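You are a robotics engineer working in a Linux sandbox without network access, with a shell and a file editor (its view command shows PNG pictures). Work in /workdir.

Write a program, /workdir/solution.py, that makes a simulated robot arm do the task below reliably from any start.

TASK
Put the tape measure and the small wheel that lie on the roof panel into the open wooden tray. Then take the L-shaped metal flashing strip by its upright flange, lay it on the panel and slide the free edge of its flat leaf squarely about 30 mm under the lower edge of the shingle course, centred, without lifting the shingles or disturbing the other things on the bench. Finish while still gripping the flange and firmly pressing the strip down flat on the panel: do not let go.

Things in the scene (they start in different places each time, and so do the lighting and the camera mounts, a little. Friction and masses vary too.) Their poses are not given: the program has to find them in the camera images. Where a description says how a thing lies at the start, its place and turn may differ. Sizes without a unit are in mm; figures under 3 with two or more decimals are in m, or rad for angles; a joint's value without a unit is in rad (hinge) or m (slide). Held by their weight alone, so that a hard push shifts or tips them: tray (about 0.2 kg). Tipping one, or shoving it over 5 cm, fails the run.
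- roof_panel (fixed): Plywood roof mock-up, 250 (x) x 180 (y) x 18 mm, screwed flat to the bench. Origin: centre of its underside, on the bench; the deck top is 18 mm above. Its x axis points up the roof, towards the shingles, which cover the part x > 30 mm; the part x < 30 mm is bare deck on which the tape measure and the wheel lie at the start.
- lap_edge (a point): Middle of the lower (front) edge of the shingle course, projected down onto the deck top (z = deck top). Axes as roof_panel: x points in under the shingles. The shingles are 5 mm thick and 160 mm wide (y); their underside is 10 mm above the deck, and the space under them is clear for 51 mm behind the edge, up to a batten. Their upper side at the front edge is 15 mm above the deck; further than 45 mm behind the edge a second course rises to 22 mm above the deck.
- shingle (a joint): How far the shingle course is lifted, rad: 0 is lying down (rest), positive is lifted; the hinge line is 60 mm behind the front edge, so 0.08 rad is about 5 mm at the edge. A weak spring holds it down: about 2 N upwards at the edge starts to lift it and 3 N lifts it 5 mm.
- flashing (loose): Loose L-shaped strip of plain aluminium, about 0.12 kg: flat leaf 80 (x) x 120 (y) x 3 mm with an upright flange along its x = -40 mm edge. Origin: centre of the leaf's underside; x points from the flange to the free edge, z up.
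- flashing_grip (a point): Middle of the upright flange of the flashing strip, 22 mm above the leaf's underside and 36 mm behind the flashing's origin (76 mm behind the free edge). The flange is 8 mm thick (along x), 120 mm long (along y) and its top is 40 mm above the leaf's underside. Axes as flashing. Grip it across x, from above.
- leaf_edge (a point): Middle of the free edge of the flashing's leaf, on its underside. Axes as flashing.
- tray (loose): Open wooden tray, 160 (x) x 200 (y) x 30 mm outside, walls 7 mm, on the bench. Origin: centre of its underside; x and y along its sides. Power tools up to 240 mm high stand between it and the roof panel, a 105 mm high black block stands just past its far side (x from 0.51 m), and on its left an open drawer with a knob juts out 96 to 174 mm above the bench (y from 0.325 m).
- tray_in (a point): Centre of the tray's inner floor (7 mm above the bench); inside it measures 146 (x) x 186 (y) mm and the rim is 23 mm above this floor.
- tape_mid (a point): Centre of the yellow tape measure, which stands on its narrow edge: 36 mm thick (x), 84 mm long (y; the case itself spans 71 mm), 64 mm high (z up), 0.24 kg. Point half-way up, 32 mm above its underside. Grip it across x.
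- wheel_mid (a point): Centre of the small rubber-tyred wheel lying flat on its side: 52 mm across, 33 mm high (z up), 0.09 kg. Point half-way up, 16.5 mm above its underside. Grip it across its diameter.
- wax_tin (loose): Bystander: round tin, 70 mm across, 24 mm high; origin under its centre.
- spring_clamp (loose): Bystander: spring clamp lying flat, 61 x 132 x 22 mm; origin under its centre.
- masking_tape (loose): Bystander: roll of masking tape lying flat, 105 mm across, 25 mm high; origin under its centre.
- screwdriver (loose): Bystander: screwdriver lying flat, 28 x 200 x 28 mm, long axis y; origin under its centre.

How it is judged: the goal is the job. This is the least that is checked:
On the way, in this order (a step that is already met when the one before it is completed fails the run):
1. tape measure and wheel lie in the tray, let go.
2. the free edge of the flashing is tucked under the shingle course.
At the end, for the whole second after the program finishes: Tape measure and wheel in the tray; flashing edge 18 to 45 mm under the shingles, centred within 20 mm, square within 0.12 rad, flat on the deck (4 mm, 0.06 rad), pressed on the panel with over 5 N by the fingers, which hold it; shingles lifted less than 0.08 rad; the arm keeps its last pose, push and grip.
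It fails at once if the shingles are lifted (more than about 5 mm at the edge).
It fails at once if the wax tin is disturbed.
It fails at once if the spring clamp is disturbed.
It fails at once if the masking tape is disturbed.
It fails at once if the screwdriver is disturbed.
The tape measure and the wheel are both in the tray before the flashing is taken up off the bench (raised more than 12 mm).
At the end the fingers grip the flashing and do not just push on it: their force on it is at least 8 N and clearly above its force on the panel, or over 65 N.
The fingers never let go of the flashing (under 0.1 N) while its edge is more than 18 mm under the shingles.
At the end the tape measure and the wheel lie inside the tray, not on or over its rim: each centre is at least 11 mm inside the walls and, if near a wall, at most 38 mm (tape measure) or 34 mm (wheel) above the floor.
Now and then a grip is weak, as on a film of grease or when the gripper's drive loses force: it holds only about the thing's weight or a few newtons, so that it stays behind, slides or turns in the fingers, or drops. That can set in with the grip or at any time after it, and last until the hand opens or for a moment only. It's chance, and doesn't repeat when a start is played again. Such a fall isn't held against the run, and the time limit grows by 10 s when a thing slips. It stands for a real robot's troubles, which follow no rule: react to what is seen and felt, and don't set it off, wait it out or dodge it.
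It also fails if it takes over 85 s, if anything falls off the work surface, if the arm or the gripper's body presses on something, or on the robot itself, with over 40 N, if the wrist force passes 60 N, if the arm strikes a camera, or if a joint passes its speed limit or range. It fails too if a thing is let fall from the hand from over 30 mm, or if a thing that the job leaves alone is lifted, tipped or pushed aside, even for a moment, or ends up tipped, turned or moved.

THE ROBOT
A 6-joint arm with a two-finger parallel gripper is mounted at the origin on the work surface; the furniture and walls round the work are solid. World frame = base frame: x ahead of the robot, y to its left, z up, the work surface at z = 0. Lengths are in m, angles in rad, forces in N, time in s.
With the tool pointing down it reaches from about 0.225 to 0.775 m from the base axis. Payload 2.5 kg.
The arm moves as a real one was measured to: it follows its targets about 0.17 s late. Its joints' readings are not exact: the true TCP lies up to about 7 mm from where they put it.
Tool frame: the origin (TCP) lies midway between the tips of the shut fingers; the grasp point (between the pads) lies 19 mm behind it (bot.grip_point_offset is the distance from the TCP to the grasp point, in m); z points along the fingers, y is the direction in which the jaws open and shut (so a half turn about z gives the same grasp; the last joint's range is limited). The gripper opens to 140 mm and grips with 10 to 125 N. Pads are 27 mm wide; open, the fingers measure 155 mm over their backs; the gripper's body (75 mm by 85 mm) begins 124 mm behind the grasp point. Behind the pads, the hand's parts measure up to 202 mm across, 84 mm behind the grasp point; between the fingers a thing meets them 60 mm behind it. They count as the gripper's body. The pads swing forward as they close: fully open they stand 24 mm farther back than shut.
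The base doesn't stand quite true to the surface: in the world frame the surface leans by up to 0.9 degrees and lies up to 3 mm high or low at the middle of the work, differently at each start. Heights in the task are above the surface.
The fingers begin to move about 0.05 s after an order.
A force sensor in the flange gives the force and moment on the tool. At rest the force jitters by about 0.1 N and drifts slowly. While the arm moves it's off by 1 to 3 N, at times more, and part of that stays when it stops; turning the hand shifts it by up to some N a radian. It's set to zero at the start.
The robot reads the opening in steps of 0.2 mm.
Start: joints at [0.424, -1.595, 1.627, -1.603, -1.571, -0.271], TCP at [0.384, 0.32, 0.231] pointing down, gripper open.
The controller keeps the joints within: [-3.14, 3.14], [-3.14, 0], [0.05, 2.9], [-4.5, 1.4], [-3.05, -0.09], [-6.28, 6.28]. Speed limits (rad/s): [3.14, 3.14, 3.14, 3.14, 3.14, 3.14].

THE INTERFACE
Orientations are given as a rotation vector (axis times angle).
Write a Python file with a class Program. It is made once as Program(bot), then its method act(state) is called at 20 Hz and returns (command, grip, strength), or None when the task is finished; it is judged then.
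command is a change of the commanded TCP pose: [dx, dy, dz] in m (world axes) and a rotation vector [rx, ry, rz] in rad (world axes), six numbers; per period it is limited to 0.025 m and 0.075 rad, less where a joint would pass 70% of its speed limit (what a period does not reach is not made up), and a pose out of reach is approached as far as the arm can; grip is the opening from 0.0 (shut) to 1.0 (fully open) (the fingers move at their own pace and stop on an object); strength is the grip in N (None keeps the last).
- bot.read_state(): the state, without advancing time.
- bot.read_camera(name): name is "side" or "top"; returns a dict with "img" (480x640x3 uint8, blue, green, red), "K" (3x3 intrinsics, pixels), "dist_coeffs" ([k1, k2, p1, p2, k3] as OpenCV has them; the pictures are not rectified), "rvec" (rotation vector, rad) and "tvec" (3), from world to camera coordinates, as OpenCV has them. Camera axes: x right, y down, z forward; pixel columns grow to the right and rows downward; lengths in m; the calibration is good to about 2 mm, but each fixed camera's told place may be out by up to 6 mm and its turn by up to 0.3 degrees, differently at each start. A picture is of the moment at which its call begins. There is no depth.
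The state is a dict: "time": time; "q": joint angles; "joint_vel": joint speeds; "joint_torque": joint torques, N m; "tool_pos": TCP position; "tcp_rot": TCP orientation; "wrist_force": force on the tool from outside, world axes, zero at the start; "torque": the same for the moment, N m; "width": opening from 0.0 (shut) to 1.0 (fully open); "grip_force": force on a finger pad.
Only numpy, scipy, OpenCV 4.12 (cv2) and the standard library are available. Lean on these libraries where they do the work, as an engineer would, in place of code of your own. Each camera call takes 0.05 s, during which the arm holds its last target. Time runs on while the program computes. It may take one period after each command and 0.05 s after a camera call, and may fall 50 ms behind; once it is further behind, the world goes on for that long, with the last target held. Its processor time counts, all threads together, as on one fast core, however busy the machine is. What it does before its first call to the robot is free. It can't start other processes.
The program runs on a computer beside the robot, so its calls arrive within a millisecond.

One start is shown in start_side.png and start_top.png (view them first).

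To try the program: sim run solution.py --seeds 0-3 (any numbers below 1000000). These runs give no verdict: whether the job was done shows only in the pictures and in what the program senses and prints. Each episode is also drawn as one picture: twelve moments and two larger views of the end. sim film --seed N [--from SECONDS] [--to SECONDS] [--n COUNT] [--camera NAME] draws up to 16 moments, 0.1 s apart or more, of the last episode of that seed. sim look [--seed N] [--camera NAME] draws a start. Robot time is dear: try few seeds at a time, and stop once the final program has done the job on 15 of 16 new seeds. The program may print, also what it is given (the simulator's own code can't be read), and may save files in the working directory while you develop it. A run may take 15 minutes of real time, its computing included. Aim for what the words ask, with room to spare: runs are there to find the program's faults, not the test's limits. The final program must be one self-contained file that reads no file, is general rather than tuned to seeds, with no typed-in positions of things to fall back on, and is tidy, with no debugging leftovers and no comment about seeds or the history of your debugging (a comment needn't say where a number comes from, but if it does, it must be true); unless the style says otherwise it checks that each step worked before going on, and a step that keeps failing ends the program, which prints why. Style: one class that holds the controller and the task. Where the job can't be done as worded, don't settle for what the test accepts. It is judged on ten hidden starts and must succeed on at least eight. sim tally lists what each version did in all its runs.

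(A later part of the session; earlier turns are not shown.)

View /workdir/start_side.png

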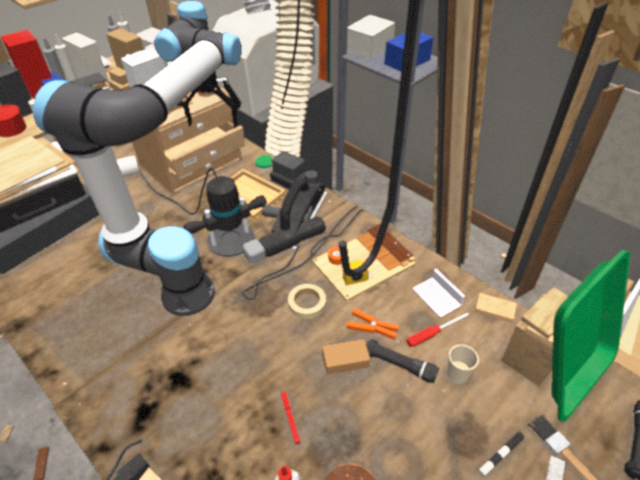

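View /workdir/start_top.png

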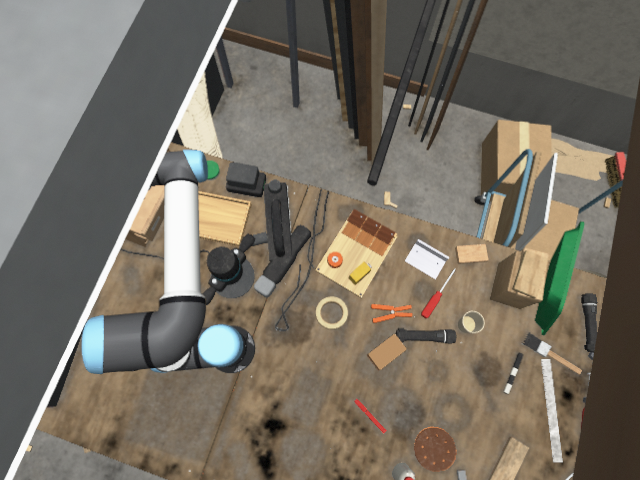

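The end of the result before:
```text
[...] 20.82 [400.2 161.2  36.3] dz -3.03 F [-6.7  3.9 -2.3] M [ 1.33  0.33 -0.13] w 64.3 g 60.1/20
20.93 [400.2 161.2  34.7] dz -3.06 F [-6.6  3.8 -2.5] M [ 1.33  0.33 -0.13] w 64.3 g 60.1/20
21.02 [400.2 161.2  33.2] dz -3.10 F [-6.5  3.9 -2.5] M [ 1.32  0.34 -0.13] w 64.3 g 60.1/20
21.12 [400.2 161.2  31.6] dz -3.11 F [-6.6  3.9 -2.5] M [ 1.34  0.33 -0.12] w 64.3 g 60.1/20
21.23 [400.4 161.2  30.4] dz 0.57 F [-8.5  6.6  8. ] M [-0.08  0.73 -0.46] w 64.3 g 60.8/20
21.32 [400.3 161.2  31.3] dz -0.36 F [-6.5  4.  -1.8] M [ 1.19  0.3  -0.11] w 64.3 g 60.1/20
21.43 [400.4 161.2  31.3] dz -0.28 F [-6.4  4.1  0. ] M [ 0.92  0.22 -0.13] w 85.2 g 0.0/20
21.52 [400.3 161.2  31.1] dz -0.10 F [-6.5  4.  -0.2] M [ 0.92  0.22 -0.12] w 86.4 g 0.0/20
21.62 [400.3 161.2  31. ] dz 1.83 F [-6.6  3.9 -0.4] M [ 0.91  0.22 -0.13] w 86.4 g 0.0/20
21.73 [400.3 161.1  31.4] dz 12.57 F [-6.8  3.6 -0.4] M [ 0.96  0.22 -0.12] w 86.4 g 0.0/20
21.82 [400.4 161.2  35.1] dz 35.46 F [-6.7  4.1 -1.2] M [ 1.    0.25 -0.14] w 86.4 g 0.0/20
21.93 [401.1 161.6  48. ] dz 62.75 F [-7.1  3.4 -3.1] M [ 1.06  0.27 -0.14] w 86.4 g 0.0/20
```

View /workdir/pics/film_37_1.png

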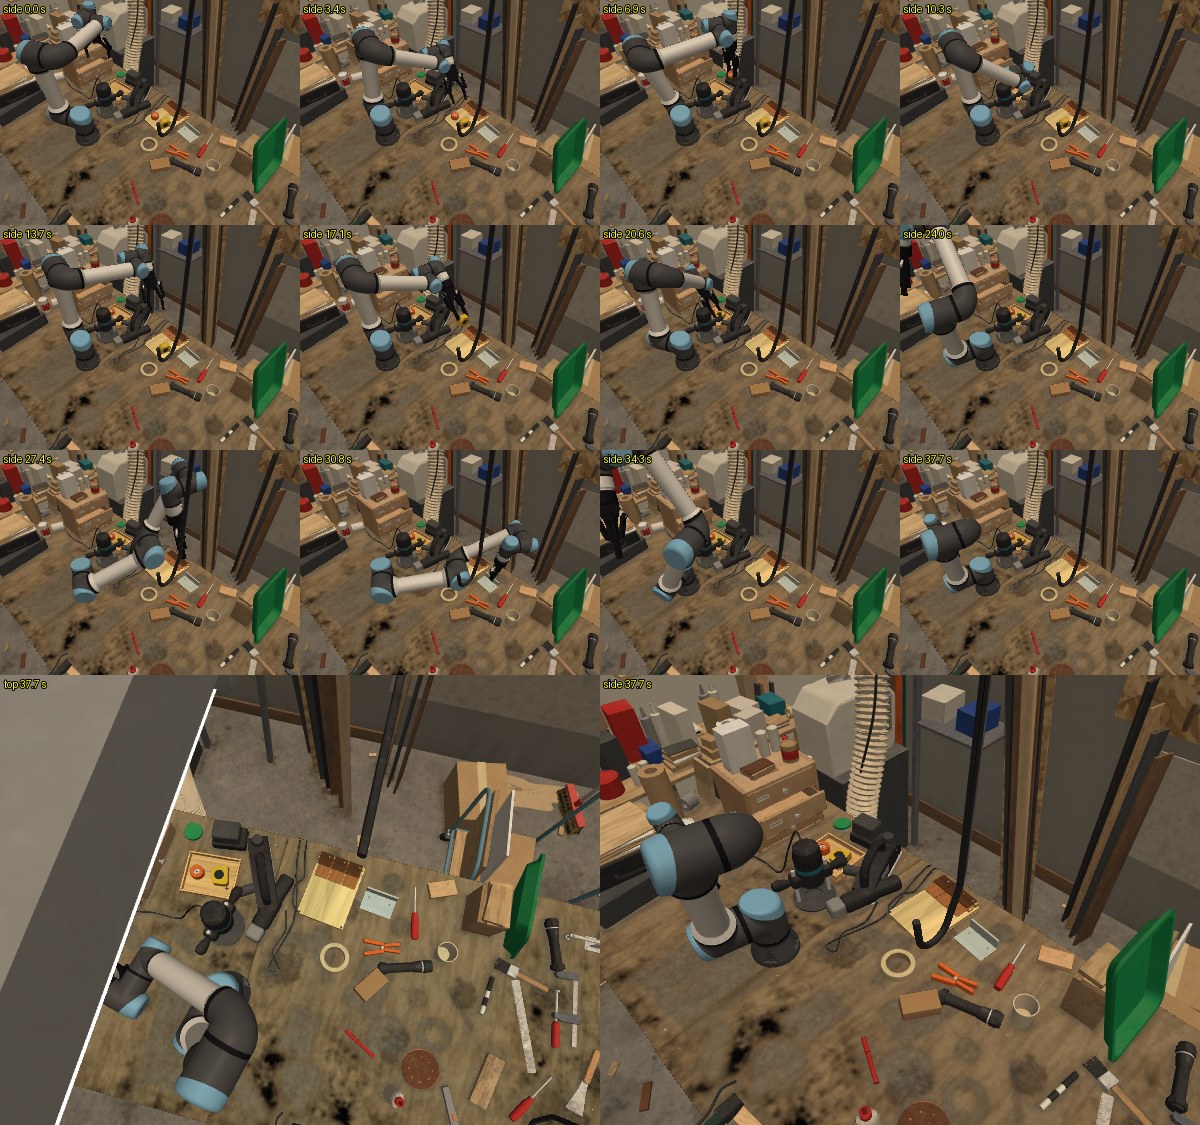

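```bash
cd /workdir; cat > t7.py <<'E'
from lg import *
from solution import *
ims=[]
for i,sh,truth in(('532874420',(1.8,-4.2,5.5),4.1),('619708588',(3.8,-6.5,.5),10.7),('228865194',(-7,-5,10.8),0),('8833773',(-1.8,-3.3,7.5),7.4)):
    S,P=load(i);row=[]
    for n,st,c in (P[8],P[9]):
        T=shifted(fk(st['q']),np.array(sh)/1000);w=st['width']*.14;u,v=project(c,T[:3,3]).astype(int);f=8
        im=np.clip(cv2.resize(c['img'][v-35:v+20,u-28:u+28],None,fx=f,fy=f,interpolation=cv2.INTER_CUBIC)*1.3,0,255).astype(np.uint8)
        tip=-pad_setback(w)
        for s in(1,-1):
            pts=project(c,apply(T,np.transpose(grid((-.0135,.0135),(s*w/2,s*(w/2+.0075)),(tip,tip-.06)))))
            cv2.polylines(im,[cv2.convexHull(((pts-(u-28,v-35)+.5)*f).astype(np.int32))],True,(0,255,0),1)
        row.append(im)
    c=P[0][2];pr=Program(None);strip=pr.find_strip(c);c=P[9][2];c=dict(c,img=P[2][2]['img'])
    u,v=project(c,strip[:3,3]).astype(int);im=np.clip(cv2.resize(c['img'][v-32:v+23,u-28:u+28],None,fx=f,fy=f,interpolation=cv2.INTER_CUBIC),0,255).astype(np.uint8)
    for p in project(c,apply(strip,edge_points(strip_edges(c,strip))[0])): cv2.circle(im,tuple(((p-(u-28,v-32)+.5)*f).astype(int)),1,(0,0,255),-1)
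    ims.append(np.vstack(row+[im]))
cv2.imwrite('o0.png',np.hstack(ims))
for i,t0 in(('532874420',41.2),('763487467',41.4),('619708588',43.9),('39870187',42.1),('8833773',42.9)):
    S,P=load(i);a=[s[0] for s in S if t0<s[0]['time']<t0+.3];b=[s[0] for s in S[-10:]]
    d=lambda k:np.mean([x[k] for x in b],0)-np.mean([x[k] for x in a],0)
    F,M=d('wrist_force'),d('torque');T=fk(b[-1]['q']);o=T[:3,3]-.243866*T[:3,2]
    M2=M+np.cross(o-(T[:3,3]-.014*UP),F);cop=np.array([-M2[1],M2[0]])/F[2];j=T[:2,1]*np.sign(T[0,1])
    print(F,'cop rel TCP',cop@j,cop@[-j[1],j[0]])
E
python3 t7.py
```

View /workdir/o0.png

```text
[-3.347  2.933 16.462] cop rel TCP -0.009479005764996322 -0.01111027251896492
[-3.778  2.756 15.218] cop rel TCP 0.0024167865157832045 -0.0011058797783807734
[-2.973  2.032 13.861] cop rel TCP 0.04121082081853554 -0.035067044983144946
[-0.936  3.526 11.811] cop rel TCP -0.0064806202699417385 -0.10863483267354906
[-2.489  2.532 15.622] cop rel TCP -0.01214159179256626 -0.006005792198963336
```

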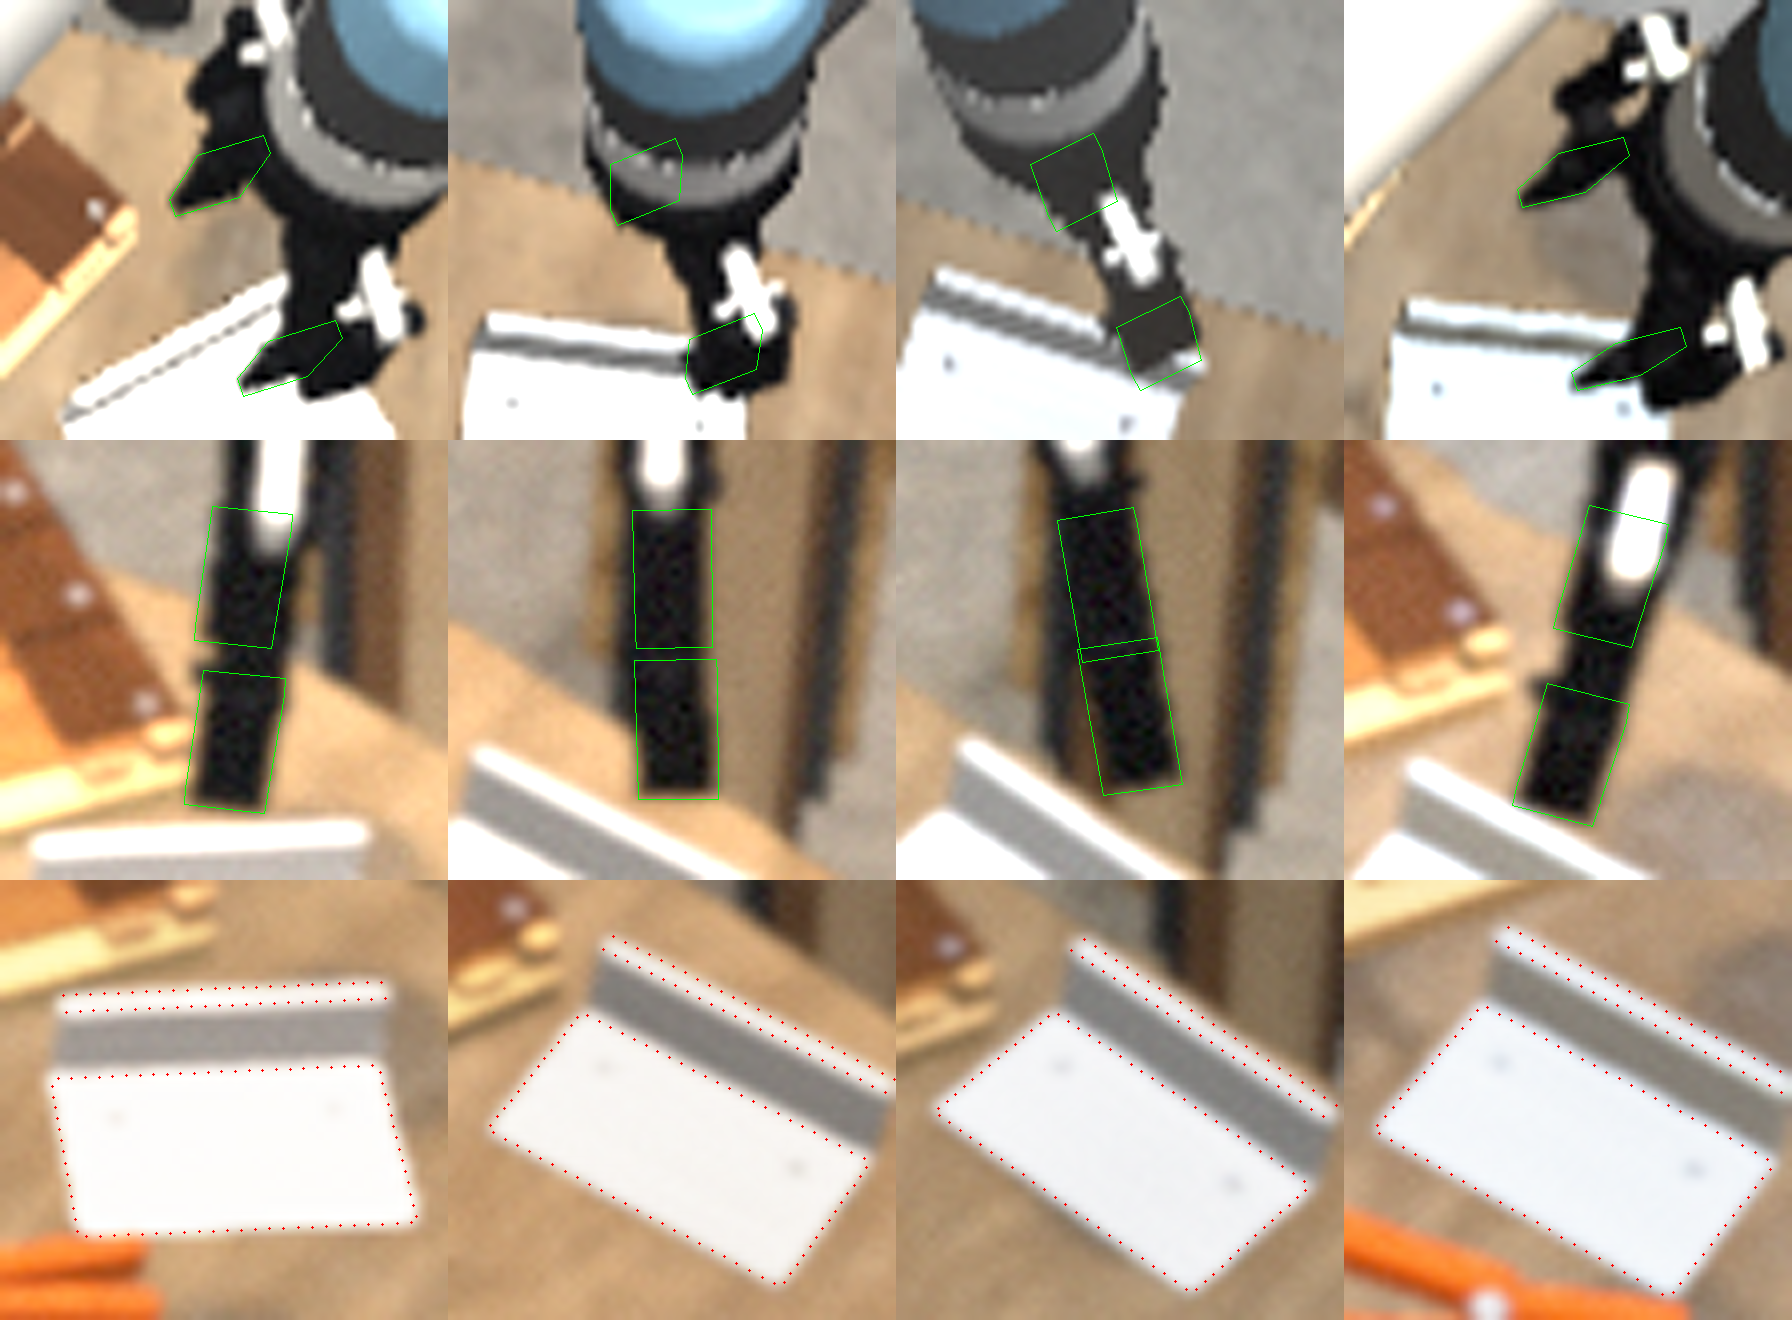

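```bash
cd /workdir; python3 - <<'E'
s=open('solution.py').read()
s=s.replace('''# Joints 1 to 5 on the way from reaching forwards to reaching backwards over the shoulder.
OVER_THE_SHOULDER = np.array([[1.3, -1.9, 1.25, -0.85, -1.2], [1.9, -2.05, 1.0, -0.15, -1.05],
                              [2.5, -2.4, 0.8, 0.55, -1.1], [2.6, -2.75, 0.65, 0.7, -1.45]])
''','''# Joints 1 to 5 on the way from reaching forwards to reaching backwards over the shoulder.
OVER_THE_SHOULDER = np.array([[1.3, -1.9, 1.25, -0.85, -1.2], [2.0, -2.05, 1.0, -0.15, -1.05],
                              [2.5, -2.4, 0.8, 0.55, -1.1], [2.6, -2.75, 0.65, 0.7, -1.45]])
# Joints 1 to 5 of two high postures; between them they uncover the whole bench for the top camera.
ASIDE = np.array([OVER_THE_SHOULDER[0], [0.3, -1.6, 1.4, -1.4, -1.57]])
''')
s=s.replace("REGRIP_PLACE = np.array([0.0, 0.34])                       # bare bench on the robot's left","REGRIP_PLACE = np.array([-0.22, 0.24])                     # bare bench behind the robot")
s=s.replace("TUCK_DEPTH = 0.030\n","LAY_DEPTH, TUCK_DEPTH = -0.014, 0.030                      # of the leaf's edge under the shingles\nCARRY_GRIP, FINAL_GRIP, SLIDE_PUSH, FINAL_PUSH = 60.0, 90.0, 3.0, 18.0\n")
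s=s.replace('''def strip_edges(cam, T):
    """The edges of the flashing that the camera can see."""
    x, _, z = apply(np.linalg.inv(T), [eye(cam)])[0]
    first = min(25, -32 + max(0, -37 * x / z))
    foot = ((-32, -60, 3), (-32, 60, 3)) if x > 0 else ((-40, -60, 0), (-40, 60, 0))
    return [((40, -60, 2), (40, 60, 2)), ((first, -60, 2), (40, -60, 2)), ((first, 60, 2), (40, 60, 2)),
            ((-32, -60, 40), (-32, 60, 40)), ((-40, -60, 40), (-40, 60, 40)), foot]
''','''def strip_edges(cam, T, covered=0):
    """The edges of the flashing that the camera can see; the leaf's last covered mm are hidden."""
    x, _, z = apply(np.linalg.inv(T), [eye(cam)])[0]
    first, last = min(25, -32 + max(0, -37 * x / z)), 40 - covered
    across = [(-32, 40), (-40, 40), (-32, 3) if x > 0 else (-40, 0)] + ([] if covered else [(40, 2)])
    return ([((at, -60, high), (at, 60, high)) for at, high in across]
            + [((first, y, 2), (last, y, 2)) for y in (-60, 60)])
''')
s=s.replace('''    mask = cv2.morphologyEx(mask.astype(np.uint8), cv2.MORPH_CLOSE, np.ones((2, 2), np.uint8), anchor=(0, 0))
    mask = np.roll(mask, (1, 1), (0, 1))
''','''    mask = cv2.morphologyEx(mask.astype(np.uint8), cv2.MORPH_CLOSE, cv2.getStructuringElement(cv2.MORPH_CROSS, (3, 3)))
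''')
s=s.replace('''def reaches_backwards(q):''','''def nearest_roll(q, roll):
    """The same grasp with the last joint turned by half turns towards roll, away from its limits."""
    return np.r_[q[:5], wrap(q[5], np.clip(roll, -2, 2), np.pi)]


def reaches_backwards(q):''')
s=s.replace('''def timed_path(''','''def column(q, *heights):
    return [raised(q, height) for height in heights]


def way_up(q):
    """Postures from q straight up to where the hand can move freely."""
    if reaches_backwards(q):
        return column(q, 0.03, 0.06) if fk(q)[2, 3] < 0.08 else [q]
    rise = CRUISE_Z - fk(q)[2, 3]
    return column(q, *np.linspace(0, rise, 4)[1:]) if rise > 0 else [q]


def route(start, goal):
    """Waypoints up, across the power tools or over the shoulder as needed, and down to the goal."""
    up, down = way_up(start), way_up(goal)[::-1]
    chain = OVER_THE_SHOULDER.copy()
    chain[0, 0] = np.clip(min(start[0], goal[0]), chain[0, 0], chain[1, 0])
    chain = chain[(chain[:, 3] - start[3]) * (chain[:, 3] - goal[3]) < -0.01][::1 if goal[3] > start[3] else -1]
    if len(chain) or reaches_backwards(start):
        across = list(np.c_[chain, np.linspace(start[5], goal[5], len(chain) + 2)[1:-1]])
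    else:
        direct = np.linspace(start, goal, 20)
        if clearance(direct, STROKE).min() > 0.04 and fk(direct)[:, 2, 3].min() > 0.09:
            return [goal]
        across = [way_up(q)[-1] for q in np.linspace(up[-1], down[0], 8)[1:-1]]
    return up + across + down + [goal]


def timed_path(''')
s=s.replace('''# ================================================================ kinematics''','''def flange_grip(along, lean, gap=0.0):
    """TCP pose in the flashing's frame: across the flange, the inner fingertip gap above the leaf."""
    tcp_z = LEAF_Z + gap + PAD_HALF_WIDTH * abs(np.sin(lean))
    return hand_pose(vec(FLANGE_X, along - 0.017 * np.sin(lean), tcp_z), 0 * lean, lean)


# ================================================================ kinematics''')
s=s[:s.index('class Program:')]+'''class Program:
    """Each step of the job is a generator that yields one joint target per control period."""

    def __init__(self, bot):
        self.bot = bot
        self.state = None
        self.q = None                   # commanded joint angles
        self.opening = STROKE           # commanded opening, m
        self.strength = CARRY_GRIP
        self.held_width = 0.0           # opening at which the thing in hand was gripped
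        self.rest = np.zeros(3)         # wrist force just before the last touch
        self.side_shift = np.zeros(3)   # makes the side camera agree with the top one
        self.offset = None              # arm's reading minus the cameras', reaching forwards
        self.back_offset = None         # the same, reaching backwards
        self.bench_z = 0.0              # arm's reading of the bench's height on the tray's side
        self.empty = None               # both cameras' pictures with the hand away from the work
        self.panel = self.tray = None
        self.script = self.run()

    def act(self, state):
        self.state = state
        if self.q is None:
            self.q = state["q"].copy()
        try:
            target = next(self.script)
        except StopIteration:
            return None
        except RuntimeError as error:
            self.say(f"giving up: {error}")
            return None
        command, self.q = self.tcp_step(target), target
        return command, self.opening / STROKE, self.strength

    def say(self, text):
        print(f"{self.state['time']:5.1f} s  {text}")

    def run(self):
        top = self.photo("top")
        self.empty = top, self.photo("side")
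        self.panel = self.find_panel(top)
        strip = self.find_strip(top)
        if strip is None:
            raise RuntimeError("the flashing was not found")
        self.align_side_camera(self.panel, PANEL_EDGES)
        yield from self.clear_panel(top)
        self.align_side_camera(strip, strip_edges(self.empty[1], strip))
        yield from self.fit_flashing(strip)

    # ------------------------------------------------------------ motion
    def tcp_step(self, target):
        a, b = fk([self.q, target])
        return np.r_[b[:3, 3] - a[:3, 3], Rotation.from_matrix(b[:3, :3] @ a[:3, :3].T).as_rotvec()]

    def step(self, target):
        """Command a posture, over more than one period if the controller would clip the step."""
        if not (target >= Q_MIN - 0.012).all():
            raise RuntimeError("a pose is out of the arm's reach")
        command = self.tcp_step(target)
        size = max(np.linalg.norm(command[:3]) / MAX_STEP, np.linalg.norm(command[3:]) / MAX_TURN)
        yield from np.linspace(self.q, target, int(size) + 2)[1:]

    def rise(self, height):
        yield from self.step(raised(self.q, height))

    def travel(self, *waypoints, speed=0.47, blend=0.5, stop=None):
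        """Move through postures; False if stop() cut the move short."""
        waypoints = np.vstack([self.q, *waypoints])
        if not np.isfinite(waypoints).all():
            raise RuntimeError("a pose is out of the arm's reach")
        for q in timed_path(waypoints, speed, blend):
            yield from self.step(q)
            if stop and stop():
                return False
        return True

    def wait(self, seconds):
        for _ in range(round(seconds / DT)):
            yield self.q

    def settle(self):
        """Wait for the arm to catch up with its target."""
        for _ in range(14):
            yield self.q
            if abs(self.state["q"] - self.q).max() < 8e-4:
                return

    def force(self):
        return self.state["wrist_force"] - self.rest

    def touch_down(self, quick, slow, speed=0.014):
        """Sink quickly, then slowly, by up to these depths until just touching; False if nothing is felt."""
        yield from self.settle()
        readings = []
        for _ in range(3):
            yield self.q
            readings.append(self.state["wrist_force"])
        self.rest = np.mean(readings, axis=0)
        start, touched = fk(self.q)[2, 3], False
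        for pace, floor in ((0.035, start - quick), (speed, start - quick - slow)):
            touched = False
            while not touched and fk(self.q)[2, 3] > floor + 1e-4:
                yield from self.rise(-pace * DT)
                touched = self.force()[2] > 2.5
            if touched:
                # The arm lags its target, so the target jumps back past the contact to brake it.
                yield from self.rise(self.state["tool_pos"][2] - fk(self.q)[2, 3] + 0.004)
                yield from self.rise(-0.004 if pace == speed else -0.002)
                yield from self.wait(0.05 if pace == speed else 0.2)
        return touched

    # ------------------------------------------------------------ gripper
    def width(self):
        return self.state["width"] * STROKE

    def open_to(self, width):
        self.opening = width
        for _ in range(20):
            yield self.q
            if abs(self.width() - width) < 0.002:
                return

    def grasp(self, narrowest, widest):
        """Shut the fingers; True if they hold something of such a width firmly."""
        self.opening, self.strength = 0.0, CARRY_GRIP
        widths = []
        for _ in range(24):
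            yield self.q
            widths.append(self.width())
            if len(widths) > 4 and np.ptp(widths[-3:]) < 0.0003:
                break
        self.held_width = widths[-1]
        if narrowest < self.held_width < widest and not self.weak():
            return True
        self.say(f"poor grip: {1000 * self.held_width:.0f} mm, {self.state['grip_force']:.0f} N")
        return False

    def lost(self):
        return self.width() < 0.5 * self.held_width

    def weak(self):
        return self.state["grip_force"] < 0.5 * CARRY_GRIP

    def carry(self, goal, can_turn_back):
        """Take the thing in hand to the goal posture; False if it fell or had to be put back."""
        home = self.q

        def trouble():
            return self.lost() or (self.weak() and can_turn_back())

        if (yield from self.travel(*route(home, goal), stop=trouble)):
            yield from self.settle()
            if not self.lost():
                return True
        if not self.lost():
            self.say("the grip went weak; putting the thing back")
            height = fk(self.state["q"])[2, 3] - fk(home)[2, 3]
            back = column(home, np.clip(height, 0.01, 0.1), np.clip(height, 0.01, 0.03))
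            if (yield from self.travel(*back, speed=0.2, stop=self.lost)) and not self.lost():
                yield from self.touch_down(np.clip(height, 0.01, 0.03) - 0.006, 0.008)
        if self.lost():
            self.say("the thing slipped out of the fingers")
        yield from self.open_to(self.held_width + 0.022)
        return False

    # ------------------------------------------------------------ seeing
    def photo(self, name):
        cam = dict(self.bot.read_camera(name))
        cam["img"], cam["R"] = cam["img"].astype(np.float32), cv2.Rodrigues(cam["rvec"])[0]
        if name == "side":
            cam["tvec"] = cam["tvec"] + cam["R"] @ self.side_shift
        cam["arm"] = arm_mask(cam, self.bot.read_state()["q"], self.width())
        return cam

    def align_side_camera(self, T, segments):
        """Shift the side camera so that it sees a thing where the top camera does."""
        seen, quality = fit_edges(self.empty[1], segments, T, (0.007, 0.007, 0.01))
        if quality < 0.3:
            raise RuntimeError("the side camera does not confirm what the top camera sees")
        self.side_shift = seen[:3, 3] - T[:3, 3]

    def measure_offset(self):
        """The arm's reading of the fingertips minus where the cameras see them, or None."""
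        cams, T = (self.photo("top"), self.photo("side")), fk(self.bot.read_state()["q"])
        scorers = [finger_scorer(cam, empty, T, self.width()) for cam, empty in zip(cams, self.empty)]

        def score(shifts, _):
            return scorers[0](shifts) + scorers[1](shifts) - 60 * (shifts ** 2).sum(1)

        coarse = np.transpose(grid(*[np.arange(-6, 7) * 0.004] * 3))
        shift, _ = climb(score, coarse[score(coarse, 0).argmax()], [0.002] * 3, 4)
        return -shift if min(s(shift[None])[0] for s in scorers) > 0.35 else None

    def calibrate(self, posture, *changes):
        """Show the fingertips to both cameras, in changed postures if they are not seen well."""
        self.opening = 0.08
        yield from self.travel(*route(self.q, posture))
        for change in (None, *changes):
            if change is not None:
                yield from self.travel(posture + change)
            yield from self.settle()
            offset = self.measure_offset()
            if offset is not None:
                return offset
        raise RuntimeError("the cameras cannot make out the fingertips")

    def search(self, finder, *postures):
        """Look from one posture after another until the finder sees what it is after, else None."""
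        for posture in postures:
            yield from self.travel(*route(self.q, np.r_[posture[:5], self.q[5]]))
            yield from self.wait(0.1)
            found = finder(self.photo("top"))
            if found is not None:
                return found
        return None

    def find_panel(self, top):
        _, green, red = cv2.split(top["img"] + 1)
        brown = np.clip((red - green) / red, 0, 0.35) * (red > 40)
        shingles = find_rectangle(top, brown, 0.035, (0.095, 0.16), BENCH[..., 0] > 0.1)
        guesses = [shingles @ pose(0, 0, 0, turn) @ pose(-0.0775, 0, 0) for turn in (0, np.pi)]
        panel, _ = max((fit_edges(top, PANEL_EDGES, g, (0.006, 0.006, 0.06)) for g in guesses), key=lambda f: f[1])
        panel, quality = fit_edges(top, PANEL_EDGES, panel)
        if quality < 0.4:
            raise RuntimeError("the roof panel was not found")
        return panel

    def find_tray(self, top):
        on_the_left = (BENCH[..., 0] > 0.15) & (BENCH[..., 0] < 0.62) & (BENCH[..., 1] > 0) & (BENCH[..., 1] < 0.42)
        wood = top["img"][..., 2] - 0.5 * top["img"][..., 0]
        tray = find_rectangle(top, wood, 0.02, (0.16, 0.2), on_the_left)
        for _ in range(2):
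            tray, quality = fit_edges(top, TRAY_EDGES, tray)
        if quality < 0.3:
            raise RuntimeError("the tray was not found")
        return tray

    def find_strip(self, top):
        """Pose of the flashing if it lies on its leaf, else None."""
        allowed = BENCH[..., 0] < 0.6
        for _ in range(3):
            spot = find_rectangle(top, top["img"][..., 0], 0.005, (0.08, 0.12), allowed)
            spot[2, 3] = self.support_height(spot[:3, 3])
            guesses = [spot, spot @ pose(0, 0, 0, np.pi)]
            strip, _ = max((fit_edges(top, strip_edges(top, g), g) for g in guesses), key=lambda f: f[1])
            strip, quality = fit_edges(top, strip_edges(top, strip), strip)
            pale = sample(top["img"], project(top, apply(strip, [[(0, -0.03, 0), (0.01, 0, 0), (0, 0.03, 0)]])))[0]
            if quality > 0.42 and np.median(pale[:, 0] / (pale[:, 2] + 1)) > 0.8 and np.median(pale) > 130:
                return strip
            allowed = allowed & (np.linalg.norm(BENCH - spot[:2, 3], axis=-1) > 0.08)
        return None

    def find_items(self, top):
        """For each item, the pose of its centre and the hull of the way it rests; None if one is hidden."""
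        items = {}
        for name, hulls in RESTS.items():
            outline = colour_blob(top, name)
            if outline is None or top["arm"][outline[:, 0, 1], outline[:, 0, 0]].any():
                return None
            floor = self.support_height(on_plane(top, cv2.minAreaRect(outline)[0], 0.035))
            fits = [fit_blob(top, outline, hull, floor - hull[:, 2].min()) for hull in hulls]
            best = np.argmin([misfit * (1 if i else 0.6) for i, (_, misfit) in enumerate(fits)])
            items[name] = fits[best][0], hulls[best]
        return items

    def support_height(self, point):
        x, y, _ = apply(np.linalg.inv(self.panel), [point])[0]
        if abs(x) < 0.125 and abs(y) < 0.09:
            return DECK_Z + 0.015 * (x > LAP_X) + 0.007 * (x > LAP_X + 0.045)
        return TRAY_FLOOR_Z if self.in_tray(point, 0.0) else 0.0

    def in_tray(self, point, margin=0.013):
        if self.tray is None:
            return False
        return (abs(apply(np.linalg.inv(self.tray), [point])[0, :2]) < TRAY_INSIDE - margin).all()

    # ------------------------------------------------------------ tape measure and wheel
    def obstacles(self, *seen):
        """The furniture and further capsules seen by the cameras, as the arm reads them."""
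        return np.vstack([CAPSULES + np.r_[self.offset * UP, self.offset * UP, 0],
                          *(capsule + np.r_[self.offset, self.offset, 0] for capsule in seen)])

    def plan_item_grasp(self, T, hull, others):
        """Posture and width of the most upright, square and deep grasp that can be reached, or None."""
        is_round = hull is WHEEL_HULL
        yaw, lean, short = grid(np.radians(np.arange(-88, 89, 4)), np.radians(np.r_[-45:0:5, 0:77]),
                                np.arange(3 if is_round else 4) * 0.005)
        yaw = yaw + wrap(yaw_of(T), 0, np.pi / 2) * (not is_round)
        turn = yaw - yaw_of(T)
        width = np.ptp(vec(np.cos(turn), np.sin(turn), 0) @ hull.T, axis=1)
        skew = abs(wrap(turn, 0, np.pi / 2)) * (not is_round)
        depth = 0.012 + 0.006 * np.cos(lean) ** 2 - short
        tip_drop = depth * np.cos(lean) + PAD_HALF_WIDTH * abs(np.sin(lean))
        lift = np.maximum(0.002, hull[:, 2].min() + 0.007 + tip_drop) + 0.3 * short
        q = ik(hand_pose(T[:3, 3] + self.offset + lift[:, None] * UP, yaw, lean, depth + pad_setback(width)))
        cost = abs(lean) + 3 * skew + 3 * width + 35 * short + 5 * np.maximum(0, Q_MIN[0] + 0.02 - q[:, 0])
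        shingles = apply(self.panel, [(LAP_X, -0.08, 0.015), (LAP_X, 0.08, 0.015), (0.125, 0.08, 0.025)])
        capsules = self.obstacles(np.c_[shingles[:-1], shingles[1:], np.zeros(2)], *others)
        best = best_posture(q, np.where(skew < 0.4, cost, np.nan), 0.085, capsules, 0.021)
        return None if best is None else (nearest_roll(q[best], self.q[5]), width[best])

    def plan_item_place(self, in_hand, hull, others):
        """Posture that stands the held item on the tray's floor as level as the furniture allows."""
        x, y, yaw, lean = grid((-0.015, 0, 0.015), (-0.048, -0.036, 0.036, 0.048),
                               np.radians(np.arange(0, 360, 15)), np.radians(np.arange(-45, 46, 7.5)))
        hand = hand_pose(np.zeros(3), yaw, lean)
        item = hand @ in_hand
        corners = apply(item, hull) - item[:, None, :3, 3]
        spots = apply(self.tray, vec(x, y, TRAY_FLOOR_Z - corners[..., 2].min(1)))
        q = ik(shifted(hand, spots + self.offset - item[:, :3, 3]), self.q[5])
        upright = abs(item[:, 2, 2]) if hull is WHEEL_HULL else abs(item[:, 2, :3]).max(1)
        corners = corners + spots[:, None]
        room = (TRAY_INSIDE - abs(apply(np.linalg.inv(self.tray), corners)[..., :2]).max(1)).min(1)
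        for other in others:
            room = np.minimum(room, np.linalg.norm(corners[..., :2] - other[:2], axis=-1).min(1) - other[6] + 0.008)
        # The right half of the tray allows more lean, which the second item needs.
        spare_right = not any(self.in_tray(other[:3]) for other in others)
        cost = (2 * np.arccos(np.minimum(1, upright)) + 0.4 * abs(lean) + 0.25 * abs(q - self.q).max(1)
                + 60 * np.maximum(0, 0.016 - room) + 1.5 * spare_right * (y < 0))
        rim = apply(self.tray, TRAY_CORNERS / 1000 * (0.96, 0.96, 0.6))
        walls = np.c_[rim, np.roll(rim, 1, axis=0), np.full(4, -0.008)]
        best = best_posture(q, np.where(room > 0.002, cost, np.nan), self.held_width + 0.02,
                            self.obstacles(walls, *others), 0.03)
        if best is None:
            raise RuntimeError("no free place in the tray is within reach")
        return q[best]

    def move_item(self, name, items):
        """One attempt at taking an item to the tray; True if it was set down there."""
        T, hull = items[name]
        others = [np.r_[t[:2, 3], 0, t[:3, 3], np.linalg.norm(h[:, :2], axis=1).max()]
                  for n, (t, h) in items.items() if n != name]
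        plan = self.plan_item_grasp(T, hull, others)
        if plan is None:
            raise RuntimeError(f"the {name} lies out of reach")
        grasp, width = plan
        self.opening = width + 0.03
        yield from self.travel(*route(self.q, raised(grasp, 0.075)), *column(grasp, 0.05, 0.025, 0), speed=0.3)
        yield from self.settle()
        if not (yield from self.grasp(0.6 * width, width + 0.016)):
            yield from self.open_to(width + 0.03)
            return False
        place = self.plan_item_place(np.linalg.inv(fk(grasp)) @ shifted(T, self.offset), hull, others)
        start = fk(grasp)[:2, 3]
        if not (yield from self.carry(raised(place, 0.035), lambda: np.linalg.norm(fk(self.q)[:2, 3] - start) < 0.04)):
            return False
        if (yield from self.touch_down(0.025, 0.024)):
            self.bench_z = self.offset[2] + np.clip(fk(self.q)[2, 3] - fk(place)[2, 3], -0.012, 0.012)
        yield from self.open_to(self.held_width + 0.022)
        yield from self.wait(0.15)
        return True

    def clear_panel(self, top):
        """Take the items to the tray, the left one first as the hand leans over its place."""
        items = self.find_items(top)
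        if items is None:
            raise RuntimeError("the tape measure or the wheel was not found")
        show = nearest_roll(ik(hand_pose(self.panel[:3, 3] + (0, 0.045, 0.13), -0.35, 0.75)), self.q[5])
        self.offset = yield from self.calibrate(show, (0.08, 0, 0, 0, 0, 0), (0, -0.05, 0, 0, -0.15, 0.5))
        self.bench_z = self.offset[2]
        self.tray = self.find_tray(self.photo("top"))
        for attempt in range(7):
            pending = [name for name, (T, _) in items.items() if not self.in_tray(T[:3, 3])]
            if not pending:
                self.say("the tape measure and the wheel are in the tray")
                return
            name = max(pending, key=lambda n: items[n][0][1, 3])
            if attempt == 6:
                raise RuntimeError(f"the {name} could not be put in the tray")
            done = (yield from self.move_item(name, items)) and len(pending) == 1
            items = yield from self.search(self.find_items, *([] if done else [raised(show, 0.04)]), *ASIDE)
            if items is None:
                raise RuntimeError(f"the {name} is nowhere to be seen")

    # ------------------------------------------------------------ flashing
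    def tucked(self, depth):
        """Pose of the flashing on the deck with its edge depth under the shingles."""
        return self.panel @ pose(LAP_X + depth - LEAF_EDGE_X, 0, DECK_Z)

    def tuck_postures(self, grips):
        """Where grips put the arm on laying the flashing; NaN if the slide, with some room, is out of reach."""
        lay, end = (ik(shifted(self.tucked(depth) @ pose(0, -0.01, 0), self.offset) @ grips)
                    for depth in (LAY_DEPTH, TUCK_DEPTH))
        return np.where(np.isnan(end), np.nan, lay)

    def plan_tuck_grip(self, strip=None):
        """Place along the flange and lean that suit the slide, and the flashing where it lies if given."""
        along, lean = grid(np.arange(0.01, 0.041, 0.005), np.radians(np.arange(0, 66.0)))
        grips, cost = flange_grip(along, lean), lean + 6 * along
        if strip is not None:
            here = ik(shifted(strip, self.offset) @ grips)
            cost = np.where(clearance(here, 0.04, self.obstacles()) > 0.02, cost, np.nan)
        best = best_posture(self.tuck_postures(grips), cost, 0.01, self.obstacles(), 0.03)
        return None if best is None else (along[best], lean[best])

    def plan_strip_grasp(self, strip, backwards):
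        """Place along the flange and lean of the most upright and central grip within reach, or None."""
        along, lean = grid(np.arange(-0.035, 0.036, 0.005), np.radians(np.arange(-55, 55.1, 0.5)))
        q = ik(strip @ flange_grip(along, lean), backwards=backwards)
        cost = (abs(lean) + 15 * abs(along) + 30 * np.maximum(0, Q_MIN[1] + 0.02 - q[:, 1])
                + 3 * np.maximum(0, 0.33 - q[:, 2]))
        best = best_posture(q, cost, 0.04, self.obstacles())
        return None if best is None else (along[best], lean[best])

    def plan_regrip_place(self, grip, tuck_grip):
        """Pose of the flashing on the bare bench in which both grips can be reached."""
        strips = pose(*REGRIP_PLACE, self.bench_z, np.radians(np.arange(0, 360, 5))) @ pose(-FLANGE_X, 0, 0)
        before, after = ik(strips @ grip), ik(strips @ tuck_grip)
        cost = abs(after - self.tuck_postures(tuck_grip))[:, 1:5].sum(1) + 3 * np.maximum(0, before[:, 2] - 2.5)
        best = best_posture(after, cost, 0.03)
        if best is None:
            raise RuntimeError("there is no place to grip the flashing anew")
        return strips[best]

    def clamp_flange(self, quick, slow):
        """With the flange between the open fingers, feel for the leaf and grip; True if that worked."""
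        for _ in range(2):
            if not (yield from self.touch_down(quick, slow, 0.008)):
                self.say("the fingertip did not find the leaf")
                return False
            opening = self.opening
            yield from self.rise(0.001)
            if (yield from self.grasp(0.004, 0.012)):
                return True
            yield from self.open_to(opening)
            yield from self.rise(0.002)
            quick, slow = 0.0, 0.008
        return False

    def as_gripped(self, grip):
        """The grip, turned half a turn if that is how the hand came to it."""
        return grip @ pose(0, 0, 0, np.pi * (grip[:3, 1] @ self.jaws_in_strip < 0))

    def pick_strip(self, strip):
        """Grip the flashing where it lies; returns the grip's place, lean and half turn, or None."""
        backwards, offset = False, self.offset
        plan = self.plan_tuck_grip(strip) or self.plan_strip_grasp(shifted(strip, offset), False)
        if plan is None and self.plan_strip_grasp(strip, True):
            if self.back_offset is None:
                flange = apply(strip, [(FLANGE_X, 0, 0)])[0]
                show = np.array([np.arctan2(flange[1], flange[0]) + 3.35, -2.97, 0.3, 0.9, -1.57, -0.5])
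                self.back_offset = yield from self.calibrate(
                    nearest_roll(show, self.q[5]), (0.08, 0, 0, 0, 0, 0), (-0.08, 0.03, 0, 0, 0, 0.4))
            backwards, offset = True, self.back_offset
            plan = self.plan_strip_grasp(shifted(strip, offset), True)
        if plan is None:
            raise RuntimeError("the flashing lies out of reach")
        target = ik(shifted(strip, offset) @ flange_grip(*plan), backwards=backwards)
        grasp = nearest_roll(target, self.q[5])
        # Far from where the fingertips were calibrated, the jaws open wider and feel from higher up.
        far = not backwards and np.linalg.norm(strip[:2, 3] - self.panel[:2, 3]) > 0.2
        self.opening, quick = (0.06, 0.02) if far else (0.034, 0.0)
        yield from self.travel(*route(self.q, raised(grasp, 0.075)))
        yield from self.travel(*column(grasp, 0.04, 0.01 + quick), speed=0.15, blend=0.3)
        if not (yield from self.clamp_flange(quick, 0.026 if far else 0.018)):
            return None
        return *plan, grasp[5] - target[5]

    def regrip(self, along, lean, half_turn):
        """Stand the flashing on the bare bench and take it with the lean that the slide needs."""
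        plan = self.plan_tuck_grip()
        if plan is None:
            raise RuntimeError("the shingles are out of reach")
        turn = pose(0, 0, 0, half_turn)
        grip = flange_grip(along, lean) @ turn
        strip = self.plan_regrip_place(grip, flange_grip(*plan) @ turn)
        place = ik(strip @ grip, np.clip(self.q[5], -2, 2))
        if not (yield from self.carry(raised(place, 0.055), lambda: self.q[1] < -2.55)):
            return None
        touched = yield from self.touch_down(0.045, 0.035)
        yield from self.open_to(0.03)
        if not touched:
            self.say("no bench was felt under the flashing")
            return None
        strip = shifted(strip, (fk(self.q)[2, 3] - fk(place)[2, 3]) * UP)
        swing = flange_grip(*np.linspace((along, lean), plan, 6).T, np.array([0.009] * 5 + [0.005])) @ turn
        yield from self.travel(raised(self.q, 0.009), speed=0.05, blend=0.15)
        yield from self.travel(*ik(strip @ swing, self.q[5]), blend=0.3)
        return (*plan, half_turn) if (yield from self.clamp_flange(0.0, 0.05)) else None

    def see_strip_on_deck(self, depth):
        """Pose of the held flashing, which is expected with its edge depth under the shingles, or None."""
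        yield from self.settle()
        top, expected = self.photo("top"), self.tucked(depth)
        edges = strip_edges(top, expected, max(0, 1000 * depth))
        strip, quality = fit_edges(top, edges, expected, (0.002, 0.008, 0.02))
        return strip if quality > 0.3 else None

    def push_step(self, push):
        """The change of height that brings the push on the deck nearer to push."""
        return np.clip(1e-5 * (self.force()[2] - push), -0.00015, 0.0004)

    def slide(self, goal):
        """Move the hand level to the goal pose with the flashing lightly on the deck; False if it cannot."""
        start = fk(self.q)
        turn = Rotation.from_matrix(goal[:3, :3] @ start[:3, :3].T).as_rotvec()
        way, height = (goal - start)[:3, 3] * (1, 1, 0), 0.0
        count = int(max(np.linalg.norm(way), 0.1 * np.linalg.norm(turn)) / (0.025 * DT)) + 2
        for share in np.linspace(0, 1, count)[1:]:
            height += self.push_step(SLIDE_PUSH)
            T = shifted(start, share * way + height * UP)
            T[:3, :3] = Rotation.from_rotvec(share * turn).as_matrix() @ start[:3, :3]
            q = ik(T, self.q[5])
            if np.isnan(q[0]) or (self.force() @ way < -12 * np.linalg.norm(way)):
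                return False
            yield from self.step(q)
        return True

    def slide_under(self, strip):
        """Square the flashing, slide it under the shingles and check where it ends up."""
        grip = np.linalg.inv(strip) @ fk(self.q)
        if not (yield from self.slide(self.tucked(LAY_DEPTH / 2) @ grip)):
            return False
        for _ in range(3):
            if not (yield from self.slide(self.tucked(TUCK_DEPTH) @ grip)):
                return False
            strip = yield from self.see_strip_on_deck(TUCK_DEPTH)
            if strip is None:
                return False
            error = np.linalg.inv(self.tucked(TUCK_DEPTH)) @ strip
            if abs(error[0, 3]) < 0.005 and abs(error[1, 3]) < 0.008 and abs(yaw_of(error)) < 0.06:
                self.say(f"the edge is {1000 * (TUCK_DEPTH + error[0, 3]):.0f} mm under the shingles, "
                         f"{1000 * error[1, 3]:.0f} mm off centre, {yaw_of(error):.2f} rad off square")
                return True
            grip = np.linalg.inv(strip) @ fk(self.q)
        return False

    def press(self):
        """Tighten the grip and press the flashing down; True once grip and push hold steady."""
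        self.strength, steady = FINAL_GRIP, 0
        for _ in range(80):
            yield from self.rise(self.push_step(FINAL_PUSH))
            if self.weak():
                return False
            steady = steady + 1 if abs(self.force()[2] - FINAL_PUSH) < 2.5 else 0
            if steady == 6:
                self.say(f"pressing with {self.force()[2]:.0f} N, gripping with {self.state['grip_force']:.0f} N")
                return True
        return False

    def tuck(self, along, lean, half_turn):
        """Lay the held flashing on the deck, slide it under the shingles and press; False if it must be fetched anew."""
        grip = flange_grip(along, lean) @ pose(0, 0, 0, half_turn)
        lay, start = ik(shifted(self.tucked(LAY_DEPTH), self.offset) @ grip, np.clip(self.q[5], -2, 2)), self.q[0]
        if not (yield from self.carry(raised(lay, 0.045), lambda: abs(self.q[0] - start) < 0.15)):
            return False
        yield from self.touch_down(0.037, 0.016)
        for _ in range(3):
            # Loosed for a moment, the flashing beds itself flat on the deck, whatever its tilt in the fingers.
            yield from self.open_to(0.02)
            yield from self.rise(0.001)
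            if not (yield from self.clamp_flange(0.0, fk(self.q)[2, 3] - fk(lay)[2, 3] + 0.01)):
                return False
            strip = yield from self.see_strip_on_deck(LAY_DEPTH)
            if strip is None or abs(fk(self.q)[2, 3] - fk(lay)[2, 3]) > 0.011:
                self.say("the flashing does not lie on the deck as it should")
                break
            clear = fk(self.q)
            if (yield from self.slide_under(strip)) and (yield from self.press()):
                return True
            self.say("the flashing is not seated firmly; drawing it back out")
            if not (yield from self.slide(clear)):
                raise RuntimeError("the flashing is stuck under the shingles")
            yield from self.settle()
        yield from self.open_to(0.03)
        return False

    def fit_flashing(self, strip):
        for attempt in range(4):
            if attempt:
                nearby = [[min(2.85, self.q[0] + 0.25), -2.9, 0.3, 0.9, -1.57]] if self.q[1] < -2.55 else []
                strip = yield from self.search(self.find_strip, *nearby, *ASIDE)
                if strip is None:
                    raise RuntimeError("the flashing is not to be seen lying on its leaf")
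            grip = yield from self.pick_strip(strip)
            if grip and (reaches_backwards(self.q) or grip[:2] != self.plan_tuck_grip(strip)):
                grip = yield from self.regrip(*grip)
            if grip and (yield from self.tuck(*grip)):
                return
        raise RuntimeError("the flashing could not be fitted")
'''
a=s.index('    def as_gripped');b=s.index('    def pick_strip');s=s[:a]+s[b:]
s=s.replace("TRAY_EDGES = list","TRAY_INSIDE = np.array([0.073, 0.093])\nTRAY_EDGES = list")
open('solution.py','w').write(s)
E
cat > t8.py <<'E'
# offline Monte Carlo of the planners and of path clearances (furniture, bench, self)
import numpy as np,sys,pickle
from solution import *
np.set_printoptions(precision=2,suppress=True,linewidth=200)
rng=np.random.default_rng(1);U=rng.uniform
STRIP=np.array([(x,y,z) for y in(-.06,0,.06) for x,z in((.04,0),(0,0),(-.04,0),(-.04,.04))])
def selfgap(Q,w,pts=None):
    out=[]
    for q in Q:
        el,fo,le,ce,T=skeleton(q);sh=SHOULDER_Z*UP
        caps=np.array([np.r_[sh+.138*le,el+.138*le,.055],np.r_[sh,sh+.15*le,.062],np.r_[el,el+.15*le,.062],np.r_[0,0,0,sh,.075],np.r_[el,fo,.042]])
        c,r=body_spheres(q,w);c,r=c[21:],r[21:]
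        if pts is not None:c=np.vstack([c,apply(T,pts)]);r=np.r_[r,np.zeros(len(pts))]
        out.append((distance(c,caps,BOXES+9)-r).min())
    return min(out)
def chk(a,b,w,pts=None):
    p=timed_path(np.vstack([a,*route(a,b)]),.47,.5);T=fk(p)
    return np.array([clearance(p,w).min(),1 if pts is None else distance(apply(T,pts)).min(),selfgap(p[::2],w,pts),T[:,2,3].min(),(p-Q_MIN).min(),len(p)/20])
res={};fail=[]
def add(k,v): res.setdefault(k,[]).append(v)
N=int(sys.argv[1])
for i in range(N):
    P=Program(None);P.q=np.array([.424,-1.595,1.627,-1.603,-1.571,-.271]);P.offset=U(-.005,.005,3)
    P.panel=pose(U(.43,.495),U(-.3,-.245),0,U(-.5,-.1));P.tray=pose(U(.385,.43),U(.19,.225),0,U(-.15,.15));P.bench_z=0
    sg=rng.choice([-1,1])
    items={'tape measure':(P.panel@pose(U(-.07,-.04),sg*U(.043,.053),.05,U(-.3,.3)),RESTS['tape measure'][0]),'wheel':(P.panel@pose(U(-.07,-.04),-sg*U(.043,.053),.0345,0),WHEEL_HULL)}
    show=nearest_roll(ik(hand_pose(P.panel[:3,3]+(0,.045,.13),-.35,.75)),P.q[5])
    if np.isnan(show[0]): fail.append('show');continue
    add('to show',chk(P.q,show,.14));P.q=show
    try:
      for n in sorted(items,key=lambda n:-items[n][0][1,3]):
        T,h=items[n];o=[np.r_[t[:2,3],0,t[:3,3],np.linalg.norm(hh[:,:2],axis=1).max()] for m,(t,hh) in items.items() if m!=n]
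        r=P.plan_item_grasp(T,h,o)
        if r is None: raise RuntimeError('grasp %s %s %.2f'%(n,T[:2,3].round(3)*100,yaw_of(T)))
        g,w=r;add('approach',chk(P.q,raised(g,.075),w+.03));P.q=g;P.held_width=w;ih=np.linalg.inv(fk(g))@shifted(T,P.offset)
        add('grasp',np.array([clearance(g,.085,P.obstacles()),np.arccos(-fk(g)[2,2]),w]))
        pl=P.plan_item_place(ih,h,o);add('carry',chk(g,raised(pl,.035),w,apply(ih,h[::3])));items[n]=(shifted(fk(pl)@ih,-P.offset),h)
        add('roll',np.array([abs(pl[5])]))
        nx=np.r_[raised(show,.04)[:5],pl[5]];add('back',chk(pl,nx,w+.022));P.q=nx
      a=np.r_[ASIDE[0],pl[5]];add('aside',chk(pl,a,w+.022))
      strip=pose(U(.415,.555),U(-.515,-.43),0,np.pi+U(-.25,.8));fl=apply(strip,[(FLANGE_X,0,0)])[0]
      if P.plan_tuck_grip(strip) or P.plan_strip_grasp(strip,False): add('fwd',np.ones(1))
      pn=P.plan_strip_grasp(strip,True)
      if pn is None: raise RuntimeError('strip %s %.2f'%(fl*100,yaw_of(strip)))
      sh=nearest_roll(np.array([np.arctan2(fl[1],fl[0])+3.35,-2.97,.3,.9,-1.57,-.5]),a[5]);add('over',chk(a,sh,.08))
      t=ik(strip@flange_grip(*pn),backwards=True);g=nearest_roll(t,sh[5]);add('to strip',chk(sh,raised(g,.075),.08));add('pick',np.r_[pn,g[1:3]])
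      add('nearby',chk(g,np.r_[min(2.85,g[0]+.25),-2.9,.3,.9,-1.57,g[5]],.03))
      turn=pose(0,0,0,g[5]-t[5]);grip=flange_grip(*pn)@turn;tg=P.plan_tuck_grip()
      if tg is None: raise RuntimeError('tuck')
      rs=P.plan_regrip_place(grip,flange_grip(*tg)@turn);pl=ik(rs@grip,np.clip(g[5],-2,2));add('return',chk(g,raised(pl,.055),.01,apply(np.linalg.inv(grip),STRIP)))
      sw=ik(rs@flange_grip(*np.linspace(pn,tg,6).T,.009)@turn,pl[5]);add('swing',np.r_[selfgap(sw,.03),sw[:,0].max(),sw[:,2].max(),*tg])
      grip=flange_grip(*tg)@turn;lay=ik(shifted(P.tucked(LAY_DEPTH),P.offset)@grip,np.clip(sw[-1,5],-2,2));add('to deck',chk(sw[-1],raised(lay,.045),.01,apply(np.linalg.inv(grip),STRIP)));add('lay',np.array([clearance(lay,.01,P.obstacles())]))
    except Exception as e: fail.append(repr(e))
np.set_printoptions(precision=3)
print('path columns: furniture gap, load gap, self gap, lowest tcp, joint margin, seconds')
for k,v in res.items(): print('%-9s'%k,len(v),'min',np.min(v,0),'max',np.max(v,0))
print(len(fail),*fail,sep='\n')
E
time python3 t8.py 100
```

```text
path columns: furniture gap, load gap, self gap, lowest tcp, joint margin, seconds
to show   100 min [-0.004  1.     0.059  0.13   0.028  1.95 ] max [-0.004  1.     0.059  0.13   0.145  2.1  ]
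approach  196 min [0.041 1.    0.027 0.102 0.    0.55 ] max [0.109 1.    0.059 0.133 0.026 2.95 ]
grasp     196 min [0.008 0.506 0.051] max [0.056 1.326 0.079]
carry     196 min [0.004 0.026 0.027 0.027 0.    2.3  ] max [0.052 0.076 0.079 0.059 0.026 3.9  ]
roll      196 min [0.438] max [4.808]
back      196 min [0.015 1.    0.059 0.005 0.009 1.9  ] max [0.052 1.    0.059 0.044 0.145 2.3  ]
aside     96 min [0.015 1.    0.078 0.005 0.088 2.4  ] max [0.052 1.    0.147 0.044 0.816 2.6  ]
over      96 min [0.102 1.    0.024 0.096 0.1   3.85 ] max [0.161 1.    0.054 0.096 0.1   3.9  ]
to strip  96 min [0.081 1.    0.024 0.078 0.1   0.95 ] max [0.161 1.    0.054 0.082 0.1   2.2  ]
pick      96 min [ 0.    -0.367 -3.107  0.31 ] max [ 0.005  0.34  -3.058  0.402]
nearby    96 min [0.062 1.    0.026 0.003 0.019 0.85 ] max [0.128 1.    0.054 0.008 0.068 1.1  ]
return    96 min [ 0.062  0.229 -0.007  0.003  0.019  4.6  ] max [0.178 0.319 0.032 0.008 0.068 4.9  ]
swing     96 min [0.048 2.53  2.455 0.01  0.663] max [0.068 2.798 2.701 0.04  0.908]
to deck   96 min [0.012 0.    0.047 0.021 0.021 3.7  ] max [0.039 0.    0.066 0.023 0.037 4.05 ]
lay       96 min [0.001] max [0.052]
4
RuntimeError('grasp tape measure [ 38.2 -31.1] 0.17')
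RuntimeError('grasp tape measure [ 39.1 -31.8] 0.09')
RuntimeError('grasp tape measure [ 41.5 -33. ] 0.15')
RuntimeError('grasp tape measure [ 40.5 -30.5] 0.18')

real	1m50.595s
user	1m58.131s
sys	0m13.774s
```

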